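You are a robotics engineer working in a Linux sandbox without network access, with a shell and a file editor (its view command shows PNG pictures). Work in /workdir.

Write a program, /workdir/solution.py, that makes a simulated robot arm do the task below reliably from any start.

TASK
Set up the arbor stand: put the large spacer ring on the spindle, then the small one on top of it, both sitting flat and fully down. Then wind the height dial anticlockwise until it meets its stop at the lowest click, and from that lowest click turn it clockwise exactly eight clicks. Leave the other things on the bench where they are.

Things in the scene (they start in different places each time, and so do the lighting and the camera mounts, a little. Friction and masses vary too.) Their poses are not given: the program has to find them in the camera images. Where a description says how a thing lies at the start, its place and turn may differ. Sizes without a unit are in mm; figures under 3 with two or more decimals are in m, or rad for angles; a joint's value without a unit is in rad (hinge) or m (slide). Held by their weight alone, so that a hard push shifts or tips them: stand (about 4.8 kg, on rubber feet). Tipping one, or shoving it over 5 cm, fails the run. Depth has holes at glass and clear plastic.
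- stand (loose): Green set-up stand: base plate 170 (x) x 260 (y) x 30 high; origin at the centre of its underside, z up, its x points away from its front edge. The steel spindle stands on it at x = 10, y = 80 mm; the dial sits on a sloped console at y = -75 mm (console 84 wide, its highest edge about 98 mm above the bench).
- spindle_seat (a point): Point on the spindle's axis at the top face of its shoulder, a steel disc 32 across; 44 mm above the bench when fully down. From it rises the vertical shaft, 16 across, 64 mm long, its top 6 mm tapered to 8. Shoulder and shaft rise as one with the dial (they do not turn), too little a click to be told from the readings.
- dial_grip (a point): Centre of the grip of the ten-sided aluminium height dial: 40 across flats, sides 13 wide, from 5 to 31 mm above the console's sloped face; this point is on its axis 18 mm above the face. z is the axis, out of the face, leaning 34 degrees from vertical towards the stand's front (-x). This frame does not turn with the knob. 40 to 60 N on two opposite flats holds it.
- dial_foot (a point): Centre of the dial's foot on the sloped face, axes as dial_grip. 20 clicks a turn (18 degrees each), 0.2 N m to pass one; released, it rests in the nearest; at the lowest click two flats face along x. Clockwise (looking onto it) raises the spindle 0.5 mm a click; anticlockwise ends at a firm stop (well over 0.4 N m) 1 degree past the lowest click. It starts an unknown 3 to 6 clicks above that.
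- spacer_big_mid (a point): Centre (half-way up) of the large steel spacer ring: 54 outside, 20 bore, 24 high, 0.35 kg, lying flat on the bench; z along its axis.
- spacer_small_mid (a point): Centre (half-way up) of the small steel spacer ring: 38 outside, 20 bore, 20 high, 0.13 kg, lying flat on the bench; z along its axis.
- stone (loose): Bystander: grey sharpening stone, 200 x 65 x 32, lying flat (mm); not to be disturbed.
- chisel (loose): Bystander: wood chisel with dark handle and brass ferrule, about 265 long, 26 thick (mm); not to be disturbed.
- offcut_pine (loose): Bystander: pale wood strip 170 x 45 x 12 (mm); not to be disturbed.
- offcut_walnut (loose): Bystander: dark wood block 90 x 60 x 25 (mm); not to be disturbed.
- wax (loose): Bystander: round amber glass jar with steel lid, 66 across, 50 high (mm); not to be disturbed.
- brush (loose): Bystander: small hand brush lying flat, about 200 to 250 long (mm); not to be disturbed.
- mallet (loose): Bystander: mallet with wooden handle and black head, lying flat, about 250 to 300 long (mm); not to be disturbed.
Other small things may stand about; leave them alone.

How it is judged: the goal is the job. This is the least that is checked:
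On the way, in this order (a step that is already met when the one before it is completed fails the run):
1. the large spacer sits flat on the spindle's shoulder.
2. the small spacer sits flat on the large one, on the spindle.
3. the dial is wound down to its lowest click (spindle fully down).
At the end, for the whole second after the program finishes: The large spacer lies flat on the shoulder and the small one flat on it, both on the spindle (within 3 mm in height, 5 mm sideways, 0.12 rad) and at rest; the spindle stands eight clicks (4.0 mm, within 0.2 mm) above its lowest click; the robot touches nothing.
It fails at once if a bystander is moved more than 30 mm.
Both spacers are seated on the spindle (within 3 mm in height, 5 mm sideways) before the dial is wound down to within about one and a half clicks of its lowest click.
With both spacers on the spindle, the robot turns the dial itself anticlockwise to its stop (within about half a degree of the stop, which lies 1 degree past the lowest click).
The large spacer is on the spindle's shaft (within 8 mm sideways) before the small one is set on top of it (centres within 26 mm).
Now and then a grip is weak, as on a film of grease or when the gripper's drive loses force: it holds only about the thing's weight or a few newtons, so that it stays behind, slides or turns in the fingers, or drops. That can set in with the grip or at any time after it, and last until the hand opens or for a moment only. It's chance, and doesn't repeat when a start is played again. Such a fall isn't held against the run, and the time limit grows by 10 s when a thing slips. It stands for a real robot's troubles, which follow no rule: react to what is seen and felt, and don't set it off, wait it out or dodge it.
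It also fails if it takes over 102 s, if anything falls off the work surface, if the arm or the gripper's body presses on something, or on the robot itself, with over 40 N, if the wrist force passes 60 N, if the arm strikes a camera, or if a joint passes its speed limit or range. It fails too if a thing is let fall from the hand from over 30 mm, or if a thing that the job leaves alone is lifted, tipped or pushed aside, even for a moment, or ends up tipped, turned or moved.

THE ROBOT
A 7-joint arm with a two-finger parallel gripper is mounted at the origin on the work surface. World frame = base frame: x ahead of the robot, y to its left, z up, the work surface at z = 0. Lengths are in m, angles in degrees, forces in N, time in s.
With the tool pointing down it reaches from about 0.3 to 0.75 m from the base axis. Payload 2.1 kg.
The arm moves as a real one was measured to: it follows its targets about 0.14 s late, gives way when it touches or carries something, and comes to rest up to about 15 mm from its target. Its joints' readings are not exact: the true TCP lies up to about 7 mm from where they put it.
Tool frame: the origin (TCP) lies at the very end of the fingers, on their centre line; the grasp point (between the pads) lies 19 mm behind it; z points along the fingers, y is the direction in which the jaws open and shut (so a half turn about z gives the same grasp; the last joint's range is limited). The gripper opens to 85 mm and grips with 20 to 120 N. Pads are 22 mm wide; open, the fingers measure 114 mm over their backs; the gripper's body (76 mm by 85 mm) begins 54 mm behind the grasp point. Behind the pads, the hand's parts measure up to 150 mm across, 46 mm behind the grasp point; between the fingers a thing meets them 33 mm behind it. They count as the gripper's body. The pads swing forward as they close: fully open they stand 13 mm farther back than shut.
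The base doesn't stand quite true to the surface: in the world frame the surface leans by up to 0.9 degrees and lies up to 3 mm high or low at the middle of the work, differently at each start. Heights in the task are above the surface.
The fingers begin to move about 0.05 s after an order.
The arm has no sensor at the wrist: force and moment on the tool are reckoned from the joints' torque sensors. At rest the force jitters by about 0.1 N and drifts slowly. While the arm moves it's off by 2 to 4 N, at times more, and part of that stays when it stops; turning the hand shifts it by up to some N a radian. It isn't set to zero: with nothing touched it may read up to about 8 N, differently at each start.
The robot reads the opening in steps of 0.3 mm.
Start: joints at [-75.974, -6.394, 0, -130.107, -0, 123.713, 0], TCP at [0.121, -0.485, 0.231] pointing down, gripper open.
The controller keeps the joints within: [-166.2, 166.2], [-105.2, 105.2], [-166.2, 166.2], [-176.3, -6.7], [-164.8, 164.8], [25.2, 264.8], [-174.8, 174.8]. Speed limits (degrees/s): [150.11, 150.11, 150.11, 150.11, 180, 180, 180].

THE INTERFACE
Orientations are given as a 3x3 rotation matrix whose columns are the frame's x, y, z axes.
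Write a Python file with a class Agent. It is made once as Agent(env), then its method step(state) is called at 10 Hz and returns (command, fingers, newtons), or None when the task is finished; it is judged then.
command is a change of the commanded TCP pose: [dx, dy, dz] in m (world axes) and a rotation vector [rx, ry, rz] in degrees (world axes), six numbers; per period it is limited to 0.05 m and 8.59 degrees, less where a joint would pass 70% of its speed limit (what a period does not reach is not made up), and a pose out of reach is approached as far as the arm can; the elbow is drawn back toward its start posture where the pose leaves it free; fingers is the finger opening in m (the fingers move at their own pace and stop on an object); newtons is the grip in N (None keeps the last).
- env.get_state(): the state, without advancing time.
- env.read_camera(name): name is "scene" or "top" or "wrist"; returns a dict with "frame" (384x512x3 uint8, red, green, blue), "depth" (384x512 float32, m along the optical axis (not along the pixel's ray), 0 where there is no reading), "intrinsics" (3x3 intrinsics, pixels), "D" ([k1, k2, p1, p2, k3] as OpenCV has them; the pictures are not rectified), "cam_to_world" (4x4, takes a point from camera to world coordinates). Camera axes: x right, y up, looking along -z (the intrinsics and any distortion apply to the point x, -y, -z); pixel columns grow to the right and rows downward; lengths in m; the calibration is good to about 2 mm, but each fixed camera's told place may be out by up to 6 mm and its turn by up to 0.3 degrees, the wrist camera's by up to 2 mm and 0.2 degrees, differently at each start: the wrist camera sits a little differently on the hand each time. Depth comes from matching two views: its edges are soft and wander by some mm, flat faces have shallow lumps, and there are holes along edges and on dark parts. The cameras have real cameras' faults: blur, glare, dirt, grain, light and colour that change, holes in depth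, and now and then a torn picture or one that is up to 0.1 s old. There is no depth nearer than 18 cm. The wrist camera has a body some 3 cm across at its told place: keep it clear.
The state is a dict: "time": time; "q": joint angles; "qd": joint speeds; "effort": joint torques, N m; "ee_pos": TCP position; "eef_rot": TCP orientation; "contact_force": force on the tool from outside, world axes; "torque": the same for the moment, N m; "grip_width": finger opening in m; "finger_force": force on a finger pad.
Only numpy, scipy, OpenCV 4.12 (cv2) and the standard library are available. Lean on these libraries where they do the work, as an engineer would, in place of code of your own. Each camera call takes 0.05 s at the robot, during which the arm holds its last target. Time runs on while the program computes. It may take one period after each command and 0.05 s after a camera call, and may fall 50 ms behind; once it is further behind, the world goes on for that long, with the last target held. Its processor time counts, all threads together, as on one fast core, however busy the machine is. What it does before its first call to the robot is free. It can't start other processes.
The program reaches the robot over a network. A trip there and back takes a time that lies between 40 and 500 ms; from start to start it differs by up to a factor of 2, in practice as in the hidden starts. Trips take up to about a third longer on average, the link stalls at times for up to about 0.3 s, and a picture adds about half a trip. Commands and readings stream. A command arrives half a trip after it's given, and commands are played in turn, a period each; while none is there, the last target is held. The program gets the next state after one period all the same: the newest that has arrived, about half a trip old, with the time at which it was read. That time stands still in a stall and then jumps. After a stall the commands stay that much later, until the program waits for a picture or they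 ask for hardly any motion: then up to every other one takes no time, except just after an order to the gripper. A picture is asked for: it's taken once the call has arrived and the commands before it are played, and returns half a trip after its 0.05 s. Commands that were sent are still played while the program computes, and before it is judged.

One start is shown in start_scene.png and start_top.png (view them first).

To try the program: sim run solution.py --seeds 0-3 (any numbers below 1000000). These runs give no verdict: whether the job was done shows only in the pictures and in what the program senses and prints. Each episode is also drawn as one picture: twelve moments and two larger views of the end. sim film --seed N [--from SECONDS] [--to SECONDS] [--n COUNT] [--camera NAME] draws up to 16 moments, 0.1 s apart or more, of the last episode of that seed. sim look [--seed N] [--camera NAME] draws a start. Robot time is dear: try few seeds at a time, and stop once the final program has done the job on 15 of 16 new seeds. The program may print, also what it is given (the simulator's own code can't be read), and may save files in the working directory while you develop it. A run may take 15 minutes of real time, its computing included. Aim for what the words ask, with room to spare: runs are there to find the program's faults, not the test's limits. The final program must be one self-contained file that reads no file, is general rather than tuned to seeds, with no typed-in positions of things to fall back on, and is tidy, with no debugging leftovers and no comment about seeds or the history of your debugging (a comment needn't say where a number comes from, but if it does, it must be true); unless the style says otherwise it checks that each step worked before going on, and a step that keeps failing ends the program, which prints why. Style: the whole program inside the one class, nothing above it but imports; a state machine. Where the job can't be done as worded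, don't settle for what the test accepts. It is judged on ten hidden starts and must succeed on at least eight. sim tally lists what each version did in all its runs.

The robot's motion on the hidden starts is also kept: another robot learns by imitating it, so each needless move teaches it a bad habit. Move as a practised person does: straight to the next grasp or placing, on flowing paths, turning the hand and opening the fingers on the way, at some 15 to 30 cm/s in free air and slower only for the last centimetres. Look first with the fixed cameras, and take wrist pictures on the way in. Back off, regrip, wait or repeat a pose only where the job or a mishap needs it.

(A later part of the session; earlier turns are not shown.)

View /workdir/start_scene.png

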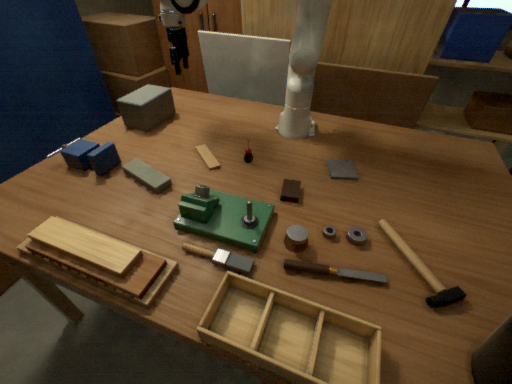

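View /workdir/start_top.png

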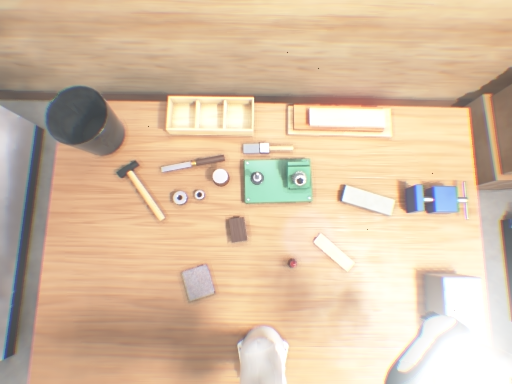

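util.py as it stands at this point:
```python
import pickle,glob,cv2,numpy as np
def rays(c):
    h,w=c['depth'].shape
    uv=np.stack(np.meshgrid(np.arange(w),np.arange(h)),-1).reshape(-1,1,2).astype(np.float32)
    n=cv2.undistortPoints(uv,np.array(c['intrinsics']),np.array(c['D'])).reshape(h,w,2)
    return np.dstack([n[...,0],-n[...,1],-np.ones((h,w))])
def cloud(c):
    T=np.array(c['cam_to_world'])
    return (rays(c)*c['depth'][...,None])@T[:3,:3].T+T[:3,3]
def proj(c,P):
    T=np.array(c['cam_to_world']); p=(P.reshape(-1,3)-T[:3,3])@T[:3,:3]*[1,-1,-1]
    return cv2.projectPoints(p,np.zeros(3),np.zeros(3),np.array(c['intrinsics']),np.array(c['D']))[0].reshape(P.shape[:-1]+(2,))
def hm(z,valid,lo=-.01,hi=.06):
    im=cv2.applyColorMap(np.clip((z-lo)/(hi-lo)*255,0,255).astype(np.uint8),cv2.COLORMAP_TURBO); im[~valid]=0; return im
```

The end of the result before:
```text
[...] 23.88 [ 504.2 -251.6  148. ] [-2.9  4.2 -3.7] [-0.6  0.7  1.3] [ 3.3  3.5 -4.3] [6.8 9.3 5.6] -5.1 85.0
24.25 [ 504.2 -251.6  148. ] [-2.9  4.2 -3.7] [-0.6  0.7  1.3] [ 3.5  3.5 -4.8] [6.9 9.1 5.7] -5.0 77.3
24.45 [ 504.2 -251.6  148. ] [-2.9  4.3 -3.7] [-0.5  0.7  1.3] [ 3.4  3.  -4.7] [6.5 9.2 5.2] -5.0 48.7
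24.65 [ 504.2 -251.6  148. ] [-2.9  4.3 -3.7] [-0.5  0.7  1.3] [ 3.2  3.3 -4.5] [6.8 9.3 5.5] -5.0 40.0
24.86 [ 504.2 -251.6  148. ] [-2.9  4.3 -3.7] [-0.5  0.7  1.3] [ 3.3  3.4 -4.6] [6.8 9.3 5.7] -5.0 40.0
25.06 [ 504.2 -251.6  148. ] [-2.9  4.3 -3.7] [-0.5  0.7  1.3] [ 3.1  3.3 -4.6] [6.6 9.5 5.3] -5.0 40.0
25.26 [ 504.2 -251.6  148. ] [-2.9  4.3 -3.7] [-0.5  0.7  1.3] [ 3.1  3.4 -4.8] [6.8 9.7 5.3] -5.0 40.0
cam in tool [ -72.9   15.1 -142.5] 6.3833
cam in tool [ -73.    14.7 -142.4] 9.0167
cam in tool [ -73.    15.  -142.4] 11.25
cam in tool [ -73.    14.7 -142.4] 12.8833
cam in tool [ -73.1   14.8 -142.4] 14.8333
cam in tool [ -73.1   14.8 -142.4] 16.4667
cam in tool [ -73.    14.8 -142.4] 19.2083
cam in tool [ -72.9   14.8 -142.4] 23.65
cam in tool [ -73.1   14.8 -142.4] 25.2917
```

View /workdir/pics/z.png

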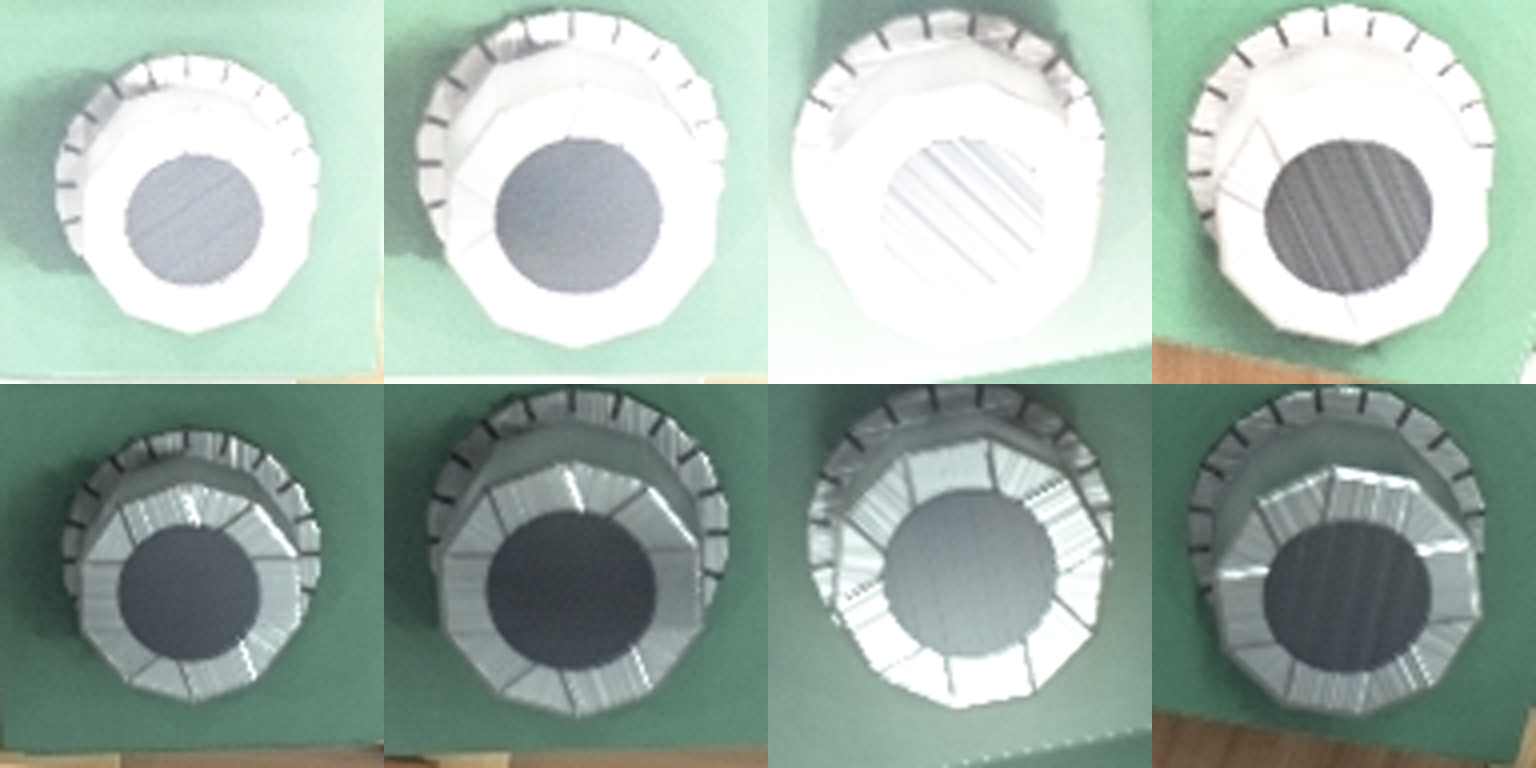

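```bash
cd /workdir; cat > v5.py <<'E'
from util import *
np.set_printoptions(precision=1,suppress=True,linewidth=200)
for k in (0,1):
    log,pics=pickle.load(open('data/e1_%d.pkl'%k,'rb'))
    for st,p,R in log[110::4]:
        print('%.2f'%st['time'],st['q'],'%.3f %.3f'%(st['effort'][6],st['torque']@st['eef_rot'][:,2]),st['finger_force'])
E
python3 v5.py
```

View /workdir/pics/film_12_0.png

```text
11.33 [   0.1    6.7  -11.8 -124.5    0.6  131.4  -11.6] 0.035 -0.335 0.0
11.73 [  -1.1    6.7  -10.3 -124.4    0.6  131.4  -11.6] 0.021 -0.265 0.0
12.35 [  -2.5    7.9   -8.7 -123.2    0.6  131.4  -11.6] 0.188 -0.344 0.0
12.76 [  -3.5   16.1   -7.1 -115.8    1.2  131.4  -11.6] 0.254 -0.294 0.0
13.15 [  -4.4   17.2   -6.3 -114.6    1.2  131.4  -11.6] 0.231 -0.288 0.0
13.72 [  -5.3   17.2   -5.5 -114.6    1.2  131.6  -11.6] 0.292 -0.263 0.0
14.12 [ -10.2    9.6   -6.5 -128.4    5.2  150.9  -16.1] -0.286 -0.274 0.0
14.52 [ -10.    -4.7  -13.8 -148.5   41.3  172.4  -52.3] 0.196 -0.303 0.0
14.92 [  -6.2   -7.1  -17.1 -150.6   48.5  174.1  -59.1] 0.046 -0.313 0.0
15.49 [  -6.1   -7.1  -17.1 -150.6   48.6  174.1  -59.1] 0.038 -0.332 0.0
15.90 [  -2.1   -5.4  -19.2 -149.2   64.   174.4  -72. ] -0.011 -0.340 0.0
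16.30 [  -1.3    2.4  -18.6 -143.5   76.   174.4  -82.2] 0.003 -0.361 0.0
16.69 [  -3.2    2.9  -16.5 -143.    76.1  174.4  -82.2] -0.018 -0.388 0.0
17.31 [  -6.     2.9  -13.8 -143.    76.1  174.4  -83.2] -0.059 -0.375 0.0
17.71 [  -8.2    2.9  -11.5 -143.    76.1  174.6  -98. ] -0.056 -0.396 0.0
18.12 [ -10.5    2.9   -9.2 -143.    76.1  174.8 -124.6] 0.091 -0.444 0.0
18.52 [ -12.4    2.9   -7.2 -143.    76.2  175.  -149.9] 0.118 -0.501 0.0
18.92 [ -13.8    2.9   -5.8 -143.    76.2  175.2 -161.7] 0.151 -0.511 0.0
19.31 [ -14.7    2.9   -4.8 -143.    76.2  175.3 -162.4] 0.114 -0.514 0.0
19.88 [ -15.6    2.9   -3.8 -143.    76.2  175.3 -162.4] 0.237 -0.496 0.0
20.28 [ -16.3    2.9   -3.4 -143.    76.4  175.3 -158.2] 0.851 -0.511 0.0
20.68 [ -16.6    2.9   -3.  -143.    76.4  175.3 -142.5] 0.853 -0.509 0.0
21.08 [ -16.7    2.9   -2.8 -143.    76.4  175.3 -119.7] 0.776 -0.442 0.0
21.48 [ -16.8    2.9   -2.8 -143.    76.4  175.3  -92.7] 0.727 -0.391 0.0
21.88 [ -16.9    2.9   -2.7 -143.    76.4  175.3  -64.9] 0.547 -0.262 0.0
22.28 [ -17.1    2.9   -2.6 -143.    76.4  175.3  -39.3] 0.560 -0.258 0.0
22.68 [ -17.3    2.9   -2.4 -143.    76.5  175.3  -19.4] 0.506 -0.197 0.0
23.07 [ -17.6    2.9   -2.1 -143.    76.8  175.3   -7.5] 0.428 -0.131 0.0
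23.48 [ -18.     2.9   -1.7 -143.    77.   175.3   -5.1] 0.587 -0.219 0.0
23.88 [ -18.4    2.9   -1.3 -142.9   77.   175.3   -5.1] 0.589 -0.201 0.0
24.45 [ -18.8    2.9   -1.  -142.9   77.   175.3   -5. ] 0.560 -0.183 0.0
24.86 [ -19.1    2.9   -0.7 -142.9   77.   175.3   -5. ] 0.556 -0.209 0.0
25.26 [ -19.3    2.9   -0.4 -142.9   77.   175.3   -5. ] 0.582 -0.183 0.0
11.65 [  10.3   10.2   -3.5 -119.9   -0.4  130.5    7.2] -0.121 -0.097 0.0
12.05 [   9.7   18.1   -3.3 -112.4   -0.3  130.5    7.1] -0.298 -0.140 0.0
12.45 [   9.3   19.9   -3.  -110.5   -0.3  130.5    7.1] -0.304 -0.126 0.0
13.09 [   9.    19.9   -2.7 -110.5   -0.3  130.5    7. ] -0.276 -0.187 0.0
13.49 [   4.2   14.7   -2.8 -120.7    3.   146.3   -4.2] -0.334 -0.279 0.0
13.89 [  -3.6    1.9   -3.  -139.5   38.2  165.4  -50.4] 0.187 -0.201 0.0
14.29 [  -3.9   -0.1   -3.5 -141.5   47.1  166.5  -61.3] -0.135 -0.249 0.0
14.93 [  -3.9   -0.1   -3.4 -141.5   47.1  166.6  -61.3] -0.184 -0.239 0.0
15.32 [  -3.9    0.5   -2.7 -141.5   51.7  167.3  -65.1] -0.306 -0.101 0.0
15.73 [  -3.9    6.9   -0.7 -138.    58.3  169.9  -70.7] -0.135 -0.224 0.0
16.13 [  -4.7    7.5    0.2 -137.4   58.4  170.1  -70.7] -0.276 -0.110 0.0
16.77 [  -5.8    7.5    1.4 -137.4   58.4  170.2  -71.2] -0.294 -0.105 0.0
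17.17 [  -7.4    7.5    3.3 -137.4   58.4  171.1  -83.7] -0.095 -0.355 0.0
17.57 [ -10.3    7.7    6.7 -137.4   58.4  172.8 -109.1] 0.161 -0.490 0.0
17.97 [ -13.6    8.    10.8 -137.4   61.1  174.6 -137.5] 0.412 -0.679 0.0
18.37 [ -15.5    8.    13.  -137.4   63.3  175.3 -153.6] 0.312 -0.638 0.0
18.77 [ -15.6    8.    13.1 -137.4   63.4  175.3 -154.8] 0.238 -0.638 0.0
19.41 [ -15.6    8.    13.1 -137.4   63.4  175.3 -154.9] 0.278 -0.604 0.0
19.81 [ -15.6    8.    13.  -137.4   63.6  175.3 -151.6] 1.045 -0.627 0.0
20.21 [ -14.6    8.    11.6 -137.4   62.6  175.1 -135.6] 0.943 -0.594 0.0
20.61 [ -12.4    8.     8.9 -137.4   60.2  173.8 -111.8] 0.694 -0.375 0.0
21.01 [ -10.6    8.     6.4 -137.4   59.5  172.2  -84.9] 0.632 -0.285 0.0
21.41 [  -9.7    8.     4.8 -137.    59.5  170.4  -58.1] 0.490 -0.186 0.0
21.81 [  -9.3    8.     4.  -136.7   62.2  169.3  -34.9] 0.387 -0.074 0.0
22.21 [  -9.3    8.     3.8 -136.4   65.4  168.8  -16.8] 0.258 0.054 0.0
22.61 [  -9.3    8.     3.8 -136.3   67.5  168.8   -5.6] 0.220 0.112 0.0
23.00 [  -9.3    8.     3.8 -136.3   68.   168.8   -2.8] 0.334 -0.007 0.0
23.41 [  -9.3    8.     3.8 -136.3   68.   168.8   -2.7] 0.386 -0.021 0.0
24.05 [  -9.3    8.     3.9 -136.3   68.   168.8   -2.6] 0.355 0.051 0.0
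24.45 [  -9.3    8.     4.  -136.3   68.   168.8   -2.5] 0.235 0.119 0.0
24.84 [  -9.3    8.     4.1 -136.3   68.   168.7   -2.5] 0.293 0.111 0.0
```

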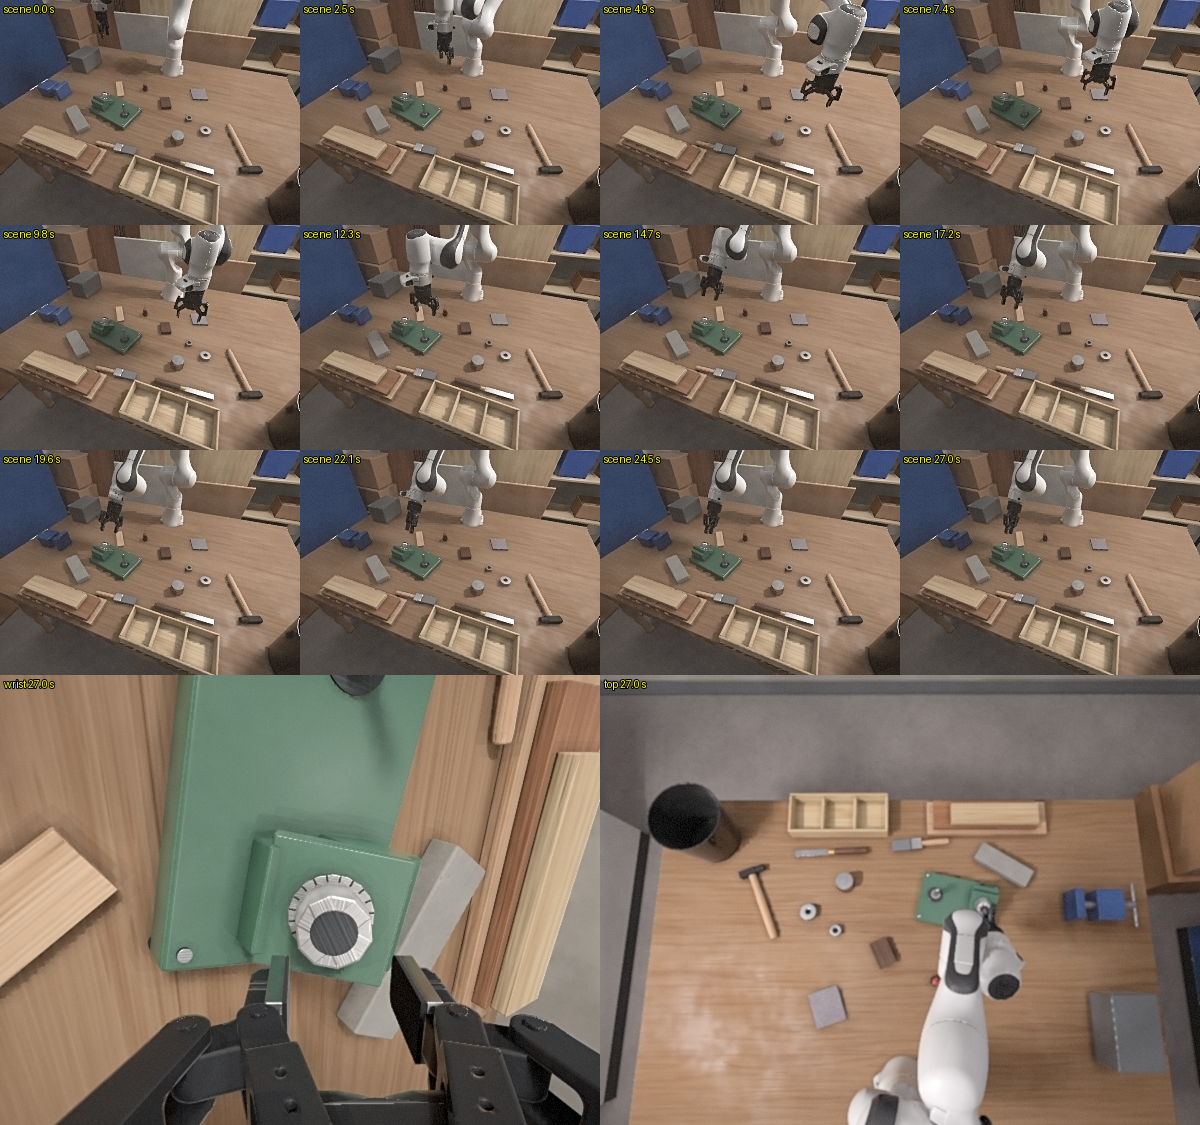

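```bash
cd /workdir; cat > p1.py <<'E'
from util import *
from scipy.optimize import least_squares
np.set_printoptions(precision=2,suppress=True,linewidth=200)
def plane(q,n,d,tols):
    for t in tols:
        s=q[abs(q@n-d)<t]; c=s.mean(0); v=np.linalg.eigh(np.cov(s.T))[1][:,0]; n=v*np.sign(v@n); d=c@n
    return n,d,(s@n-d).std()
def circ(c,o,ex,ey,radii,reach=.008,S=.0004):
    k=int((max(radii)+.002)/S); m=int(reach/S); a=np.arange(-k-m,k+m+1)*S
    uv=proj(c,o+a[None,:,None]*ex+a[:,None,None]*ey).astype(np.float32)
    im=cv2.GaussianBlur(cv2.remap(c['frame'],uv,None,cv2.INTER_LINEAR).astype(np.float32),(0,0),1.2)
    gx,gy=cv2.Sobel(im,-1,1,0)/8,cv2.Sobel(im,-1,0,1)/8
    A=(gx*gx-gy*gy).sum(2);B=2*(gx*gy).sum(2);M=(gx*gx+gy*gy).sum(2)
    w=1/(M+60)
    y,x=np.mgrid[-k:k+1,-k:k+1]*S;r=np.hypot(x,y);t=np.arctan2(y,x)
    K=sum(np.exp(-((r-R)/.0005)**2) for R in radii);K/=K.sum()
    s=cv2.matchTemplate(A*w,(K*np.cos(2*t)).astype('f4'),cv2.TM_CCORR)+cv2.matchTemplate(B*w,(K*np.sin(2*t)).astype('f4'),cv2.TM_CCORR)
    i,j=np.unravel_index(s.argmax(),s.shape)
    return o+(j-m)*S*ex+(i-m)*S*ey,s.max()
if __name__=='__main__':
 for k in (0,1):
    log,pics=pickle.load(open('data/e1_%d.pkl'%k,'rb'))
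    for i,(R,Z) in enumerate(((.027,.024),(.019,.02))):
        c,st=pics[i];P=cloud(c)[c['depth']>0]
        n,d,sd=plane(P,np.r_[0,0,1.],np.median(P[:,2]),(.008,.003,.002))
        H=P@n-d; m=(np.hypot(*(P-st['ee_pos'])[:,:2].T)<R+.02)&(H>Z-.004)
        o=P[m].mean(0); print('ring',n*1000,d*1000,sd*1000,o*1000,np.median(H[m])*1000)
        o=o+n*(Z-(o@n-d))
        for dz in (-.006,-.003,0,.003,.006):
            p,s=circ(c,o+n*dz,np.r_[1,0,0.],np.r_[0,1,0.],(R,.01)); print('   ',dz,(p-o)*1000,s)
    for i in (2,3,4,5,6,7):
        c,st=pics[i];P=cloud(c)[c['depth']>0]
        n0,d0,sd=plane(P,np.r_[0,0,1.],0,(.012,.004,.002))
        n,d,sd=plane(P,n0,d0+.03,(.004,.002,.0015))
        H=P@n-d+.03
        print('plate',n0*1000,n*1000,np.median((P@n0-d0)[abs(H-.03)<.002])*1000,sd*1000)
        a=np.radians([-11.8,11.2][k]); Rz=np.array([[np.cos(a),-np.sin(a),0],[np.sin(a),np.cos(a),0],[0,0,1]]);o=np.r_[[(.5676,-.1882),(.6242,-.0127)][k],0]
        sp=o+Rz@[.01,.08,0]
        m=(np.hypot(*(P-sp)[:,:2].T)<.025)&(H>.055)&(H<.1)
        if m.sum()>100 and i<6:
            q=P[m]-np.outer(H[m]-.044,n)
            f=least_squares(lambda x:np.hypot(*(q[:,:2]-x).T)-.008,q[:,:2].mean(0)+[.005,0],loss='cauchy',f_scale=.001)
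            o2=np.r_[f.x,q[:,2].mean()]
            mm=np.hypot(*(P-o2)[:,:2].T)
            print('  spindle',o2*1000,'H',[round(np.median(H[(mm>a)&(mm<a+.003)])*1000,1) for a in np.arange(0,.03,.003) if ((mm>a)&(mm<a+.003)).any()])
            for z,r in ((.036,.024),(.046,.016),(.110,.004)):
                p,s=circ(c,o2+n*(z-.044),np.r_[1,0,0.],np.r_[0,1,0.],(r,)); print('   ',z,(p-o2-n*(z-.044))*1000,s)
        if i>=4:
            ax=Rz@[-np.sin(np.radians(34)),0,np.cos(np.radians(34))]; g=o+Rz@[-.01,-.075,.08]
            q=P[(np.linalg.norm(P-g,axis=1)<.05)&(H>.06)]
            h=q@ax; nf,df,sd=plane(q,ax,np.percentile(h,30),(.005,.002,.001))
            h=q@nf-df; t=q[h>.027]; t=P[(np.linalg.norm(P-t.mean(0),axis=1)<.035)&(P@nf-df>.027)]; ct=t.mean(0); ft=ct-nf*(ct@nf-df)
            print('  dial tilt %.2f yaw %.2f'%(np.degrees(np.arccos(nf@n)),np.degrees(np.arctan2(*(n*(nf@n)-nf)[1::-1]))),sd*1000,'top',np.median(t@nf-df)*1000,ft*1000,Rz.T@(ft-o)*1000,(ft@n-d+.03)*1000)
E
python3 p1.py
```

```text
ring [-10.86  -8.39 999.91] 0.27634754134983786 0.6668710514395377 [533.75 323.95  32.32] 23.624338750783092
    -0.006 [ 3.27  0.45 -6.  ] 0.8044793
    -0.003 [ 2.43  0.03 -3.  ] 0.76413155
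    0 [1.2 0.  0. ] 0.66811866
    0.003 [-0.43 -0.03  3.  ] 0.5590488
    0.006 [-1.67 -0.05  6.  ] 0.4996178
ring [-10.57  -6.94 999.92] 0.8474886044963079 0.6640763005534032 [472.19 229.64  26.64] 19.3880961077669
    -0.006 [ 2.86  0.84 -6.  ] 0.77877563
    -0.003 [ 1.63  0.42 -3.  ] 0.74537146
    0 [0.8 0.  0. ] 0.6856545
    0.003 [-0.03 -0.02  3.  ] 0.61758155
    0.006 [-1.66 -0.04  6.  ] 0.5606357
plate [-10.11  -1.42 999.95] [-13.4    0.14 999.91] 30.288918012700915 0.6649275167639621
  spindle [ 593.79 -107.16   49.68] H [np.float64(109.0), np.float64(108.3), np.float64(75.4), np.float64(48.4), np.float64(44.6), np.float64(35.0), np.float64(32.1), np.float64(31.9), np.float64(31.2), np.float64(30.1)]
    0.036 [-4.4 -2.   0. ] 0.38567802
    0.046 [-0.8 -0.4  0. ] 0.71790326
    0.11 [-1.6 -0.4  0. ] 0.82495874
plate [-10.41  -1.6  999.94] [-12.77  -0.52 999.92] 30.27147445850154 0.6603145754585994
  spindle [ 593.84 -106.9    49.36] H [np.float64(108.5), np.float64(107.0), np.float64(85.5), np.float64(46.0), np.float64(45.2), np.float64(37.8), np.float64(32.0), np.float64(31.8), np.float64(31.3), np.float64(30.0)]
    0.036 [-3.2 -2.4 -0. ] 0.3504343
    0.046 [-0.8 -0.4 -0. ] 0.6978887
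    0.11 [-1.6 -0.4  0. ] 0.8528799
plate [ -6.21   1.27 999.98] [-10.21   4.9  999.94] 30.241108860015327 0.70212134344517
  spindle [ 592.46 -109.18   48.81] H [np.float64(108.7), np.float64(106.5), np.float64(76.2), np.float64(65.0), np.float64(45.1), np.float64(37.7), np.float64(31.7), np.float64(31.7), np.float64(31.1), np.float64(30.0)]
    0.036 [-8. -4.  0.] 0.3331352
    0.046 [-1.6  0.  -0. ] 0.47604442
    0.11 [-0.4 -0.4  0. ] 0.3912027
  dial tilt 33.54 yaw -11.50 0.5161560761065452 top 30.791712143173832 [ 548.49 -257.88   77.75] [ -4.46 -72.12  77.75] 72.62494034152512
plate [ -4.52   0.37 999.99] [ -7.27   3.92 999.97] 30.22678089586757 0.6620313007568195
  spindle [ 591.83 -108.11   48.31] H [np.float64(108.2), np.float64(106.6), np.float64(76.4), np.float64(59.3), np.float64(45.0), np.float64(37.0), np.float64(32.0), np.float64(31.9), np.float64(31.3), np.float64(30.1)]
    0.036 [-8.  -5.6  0. ] 0.35223863
    0.046 [-2.  -0.8 -0. ] 0.44737074
    0.11 [-2.  -3.2  0. ] 0.2420734
  dial tilt 33.67 yaw -11.69 0.5009470196295537 top 30.77259955137272 [ 547.2  -257.55   76.85] [ -5.79 -72.06  76.85] 72.2523548533172
plate [ -6.12  -3.57 999.97] [-10.99  -0.02 999.94] 30.44908996686226 0.6845400676333703
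  dial tilt 33.48 yaw -11.63 0.5021089099833307 top 30.725535819798687 [ 546.85 -258.81   76.99] [ -5.87 -73.36  76.99] 73.14469006304817
plate [   1.32    0.37 1000.  ] [ -2.15   4.85 999.99] 30.383793889342947 0.6761187011320421
  dial tilt 33.65 yaw -11.96 0.5095541267841046 top 30.77996030343899 [ 548.39 -258.14   77.88] [ -4.5  -72.39  77.88] 72.94682945989189
ring [   1.21   -1.97 1000.  ] 3.858889818302559 0.6685793329015024 [510.76 359.89  27.45] 23.648813327505913
    -0.006 [ 3.59  0.41 -6.  ] 0.6954412
    -0.003 [ 2.4   0.41 -3.  ] 0.6276046
    0 [1.6 0.4 0. ] 0.53088295
    0.003 [0.   0.79 3.  ] 0.42978418
    0.006 [-2.39 -0.81  6.  ] 0.36952978
ring [   1.08    0.85 1000.  ] 4.327516002989892 0.6746153306732128 [505.69 175.65  22.76] 19.350683516376996
    -0.006 [ 2.79 -0.41 -6.  ] 0.6862014
    -0.003 [ 2. -0. -3.] 0.63580227
    0 [0.8 0.  0. ] 0.5863128
    0.003 [-0.4  0.   3. ] 0.52823174
    0.006 [-1.59  0.41  6.  ] 0.4705506
plate [   0.64    3.06 1000.  ] [   0.71    3.03 1000.  ] 29.960563819346337 0.6483511640932303
  spindle [626.77  61.81  47.25] H [np.float64(110.4), np.float64(108.3), np.float64(80.0), np.float64(47.2), np.float64(46.3), np.float64(37.9), np.float64(32.4), np.float64(32.2), np.float64(31.4), np.float64(30.2)]
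    0.036 [-5.2  0.4 -0. ] 0.27931124
    0.046 [-0.4 -0.   0. ] 0.6259688
    0.11 [-1.6  0.   0. ] 0.6515434
plate [   0.59    2.75 1000.  ] [   0.4     2.33 1000.  ] 29.990205793524225 0.6434108072489547
  spindle [626.44  61.88  46.94] H [np.float64(110.3), np.float64(108.9), np.float64(85.0), np.float64(46.9), np.float64(46.3), np.float64(37.4), np.float64(32.4), np.float64(32.2), np.float64(31.4), np.float64(30.1)]
    0.036 [-1.2  2.   0. ] 0.24297413
    0.046 [-0. -0.  0.] 0.6047889
    0.11 [-1.2  0.   0. ] 0.77703124
plate [  3.     6.18 999.98] [  2.85   5.99 999.98] 29.919326999454093 0.6839032543541151
  spindle [625.73  60.25  46.46] H [np.float64(109.4), np.float64(107.5), np.float64(78.8), np.float64(47.5), np.float64(46.4), np.float64(38.7), np.float64(32.3), np.float64(32.1), np.float64(31.4), np.float64(30.2)]
    0.036 [-6.4 -6.   0. ] 0.32474953
    0.046 [-0.8 -0.   0. ] 0.41125226
    0.11 [-2.4 -1.6  0. ] 0.39100602
  dial tilt 33.99 yaw 11.37 0.5013581152611518 top 30.703330388072462 [645.06 -93.77  76.38] [  4.72 -83.58  76.38] 73.0874371556442
plate [  3.69   6.16 999.97] [  2.82   6.42 999.98] 29.862206744136117 0.6476200357244444
  spindle [625.21  60.64  46.24] H [np.float64(110.1), np.float64(107.8), np.float64(79.7), np.float64(47.8), np.float64(46.1), np.float64(38.4), np.float64(32.5), np.float64(32.2), np.float64(31.5), np.float64(30.2)]
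    0.036 [-6.4 -6.8  0. ] 0.3447833
    0.046 [-0.4  0.  -0. ] 0.42142183
    0.11 [-5.6 -2.   0. ] 0.3537529
  dial tilt 34.08 yaw 11.63 0.4873566346547311 top 30.769722798060506 [644.87 -93.28  76.24] [  4.62 -83.06  76.24] 73.10771794122226
plate [  5.9    4.19 999.97] [  6.42   3.41 999.97] 30.014270312614634 0.6654484064275322
  dial tilt 34.19 yaw 11.72 0.5030374279781574 top 30.81508721038599 [646.19 -93.24  77.07] [  5.92 -83.27  77.07] 73.77886337680401
plate [  7.4    9.1  999.93] [  7.25   9.16 999.93] 29.96760572137854 0.6479683425852243
  dial tilt 33.82 yaw 10.38 0.5028124770280273 top 30.543002748871313 [643.48 -92.28  75.75] [  3.45 -81.81  75.75] 73.48412885192177
```

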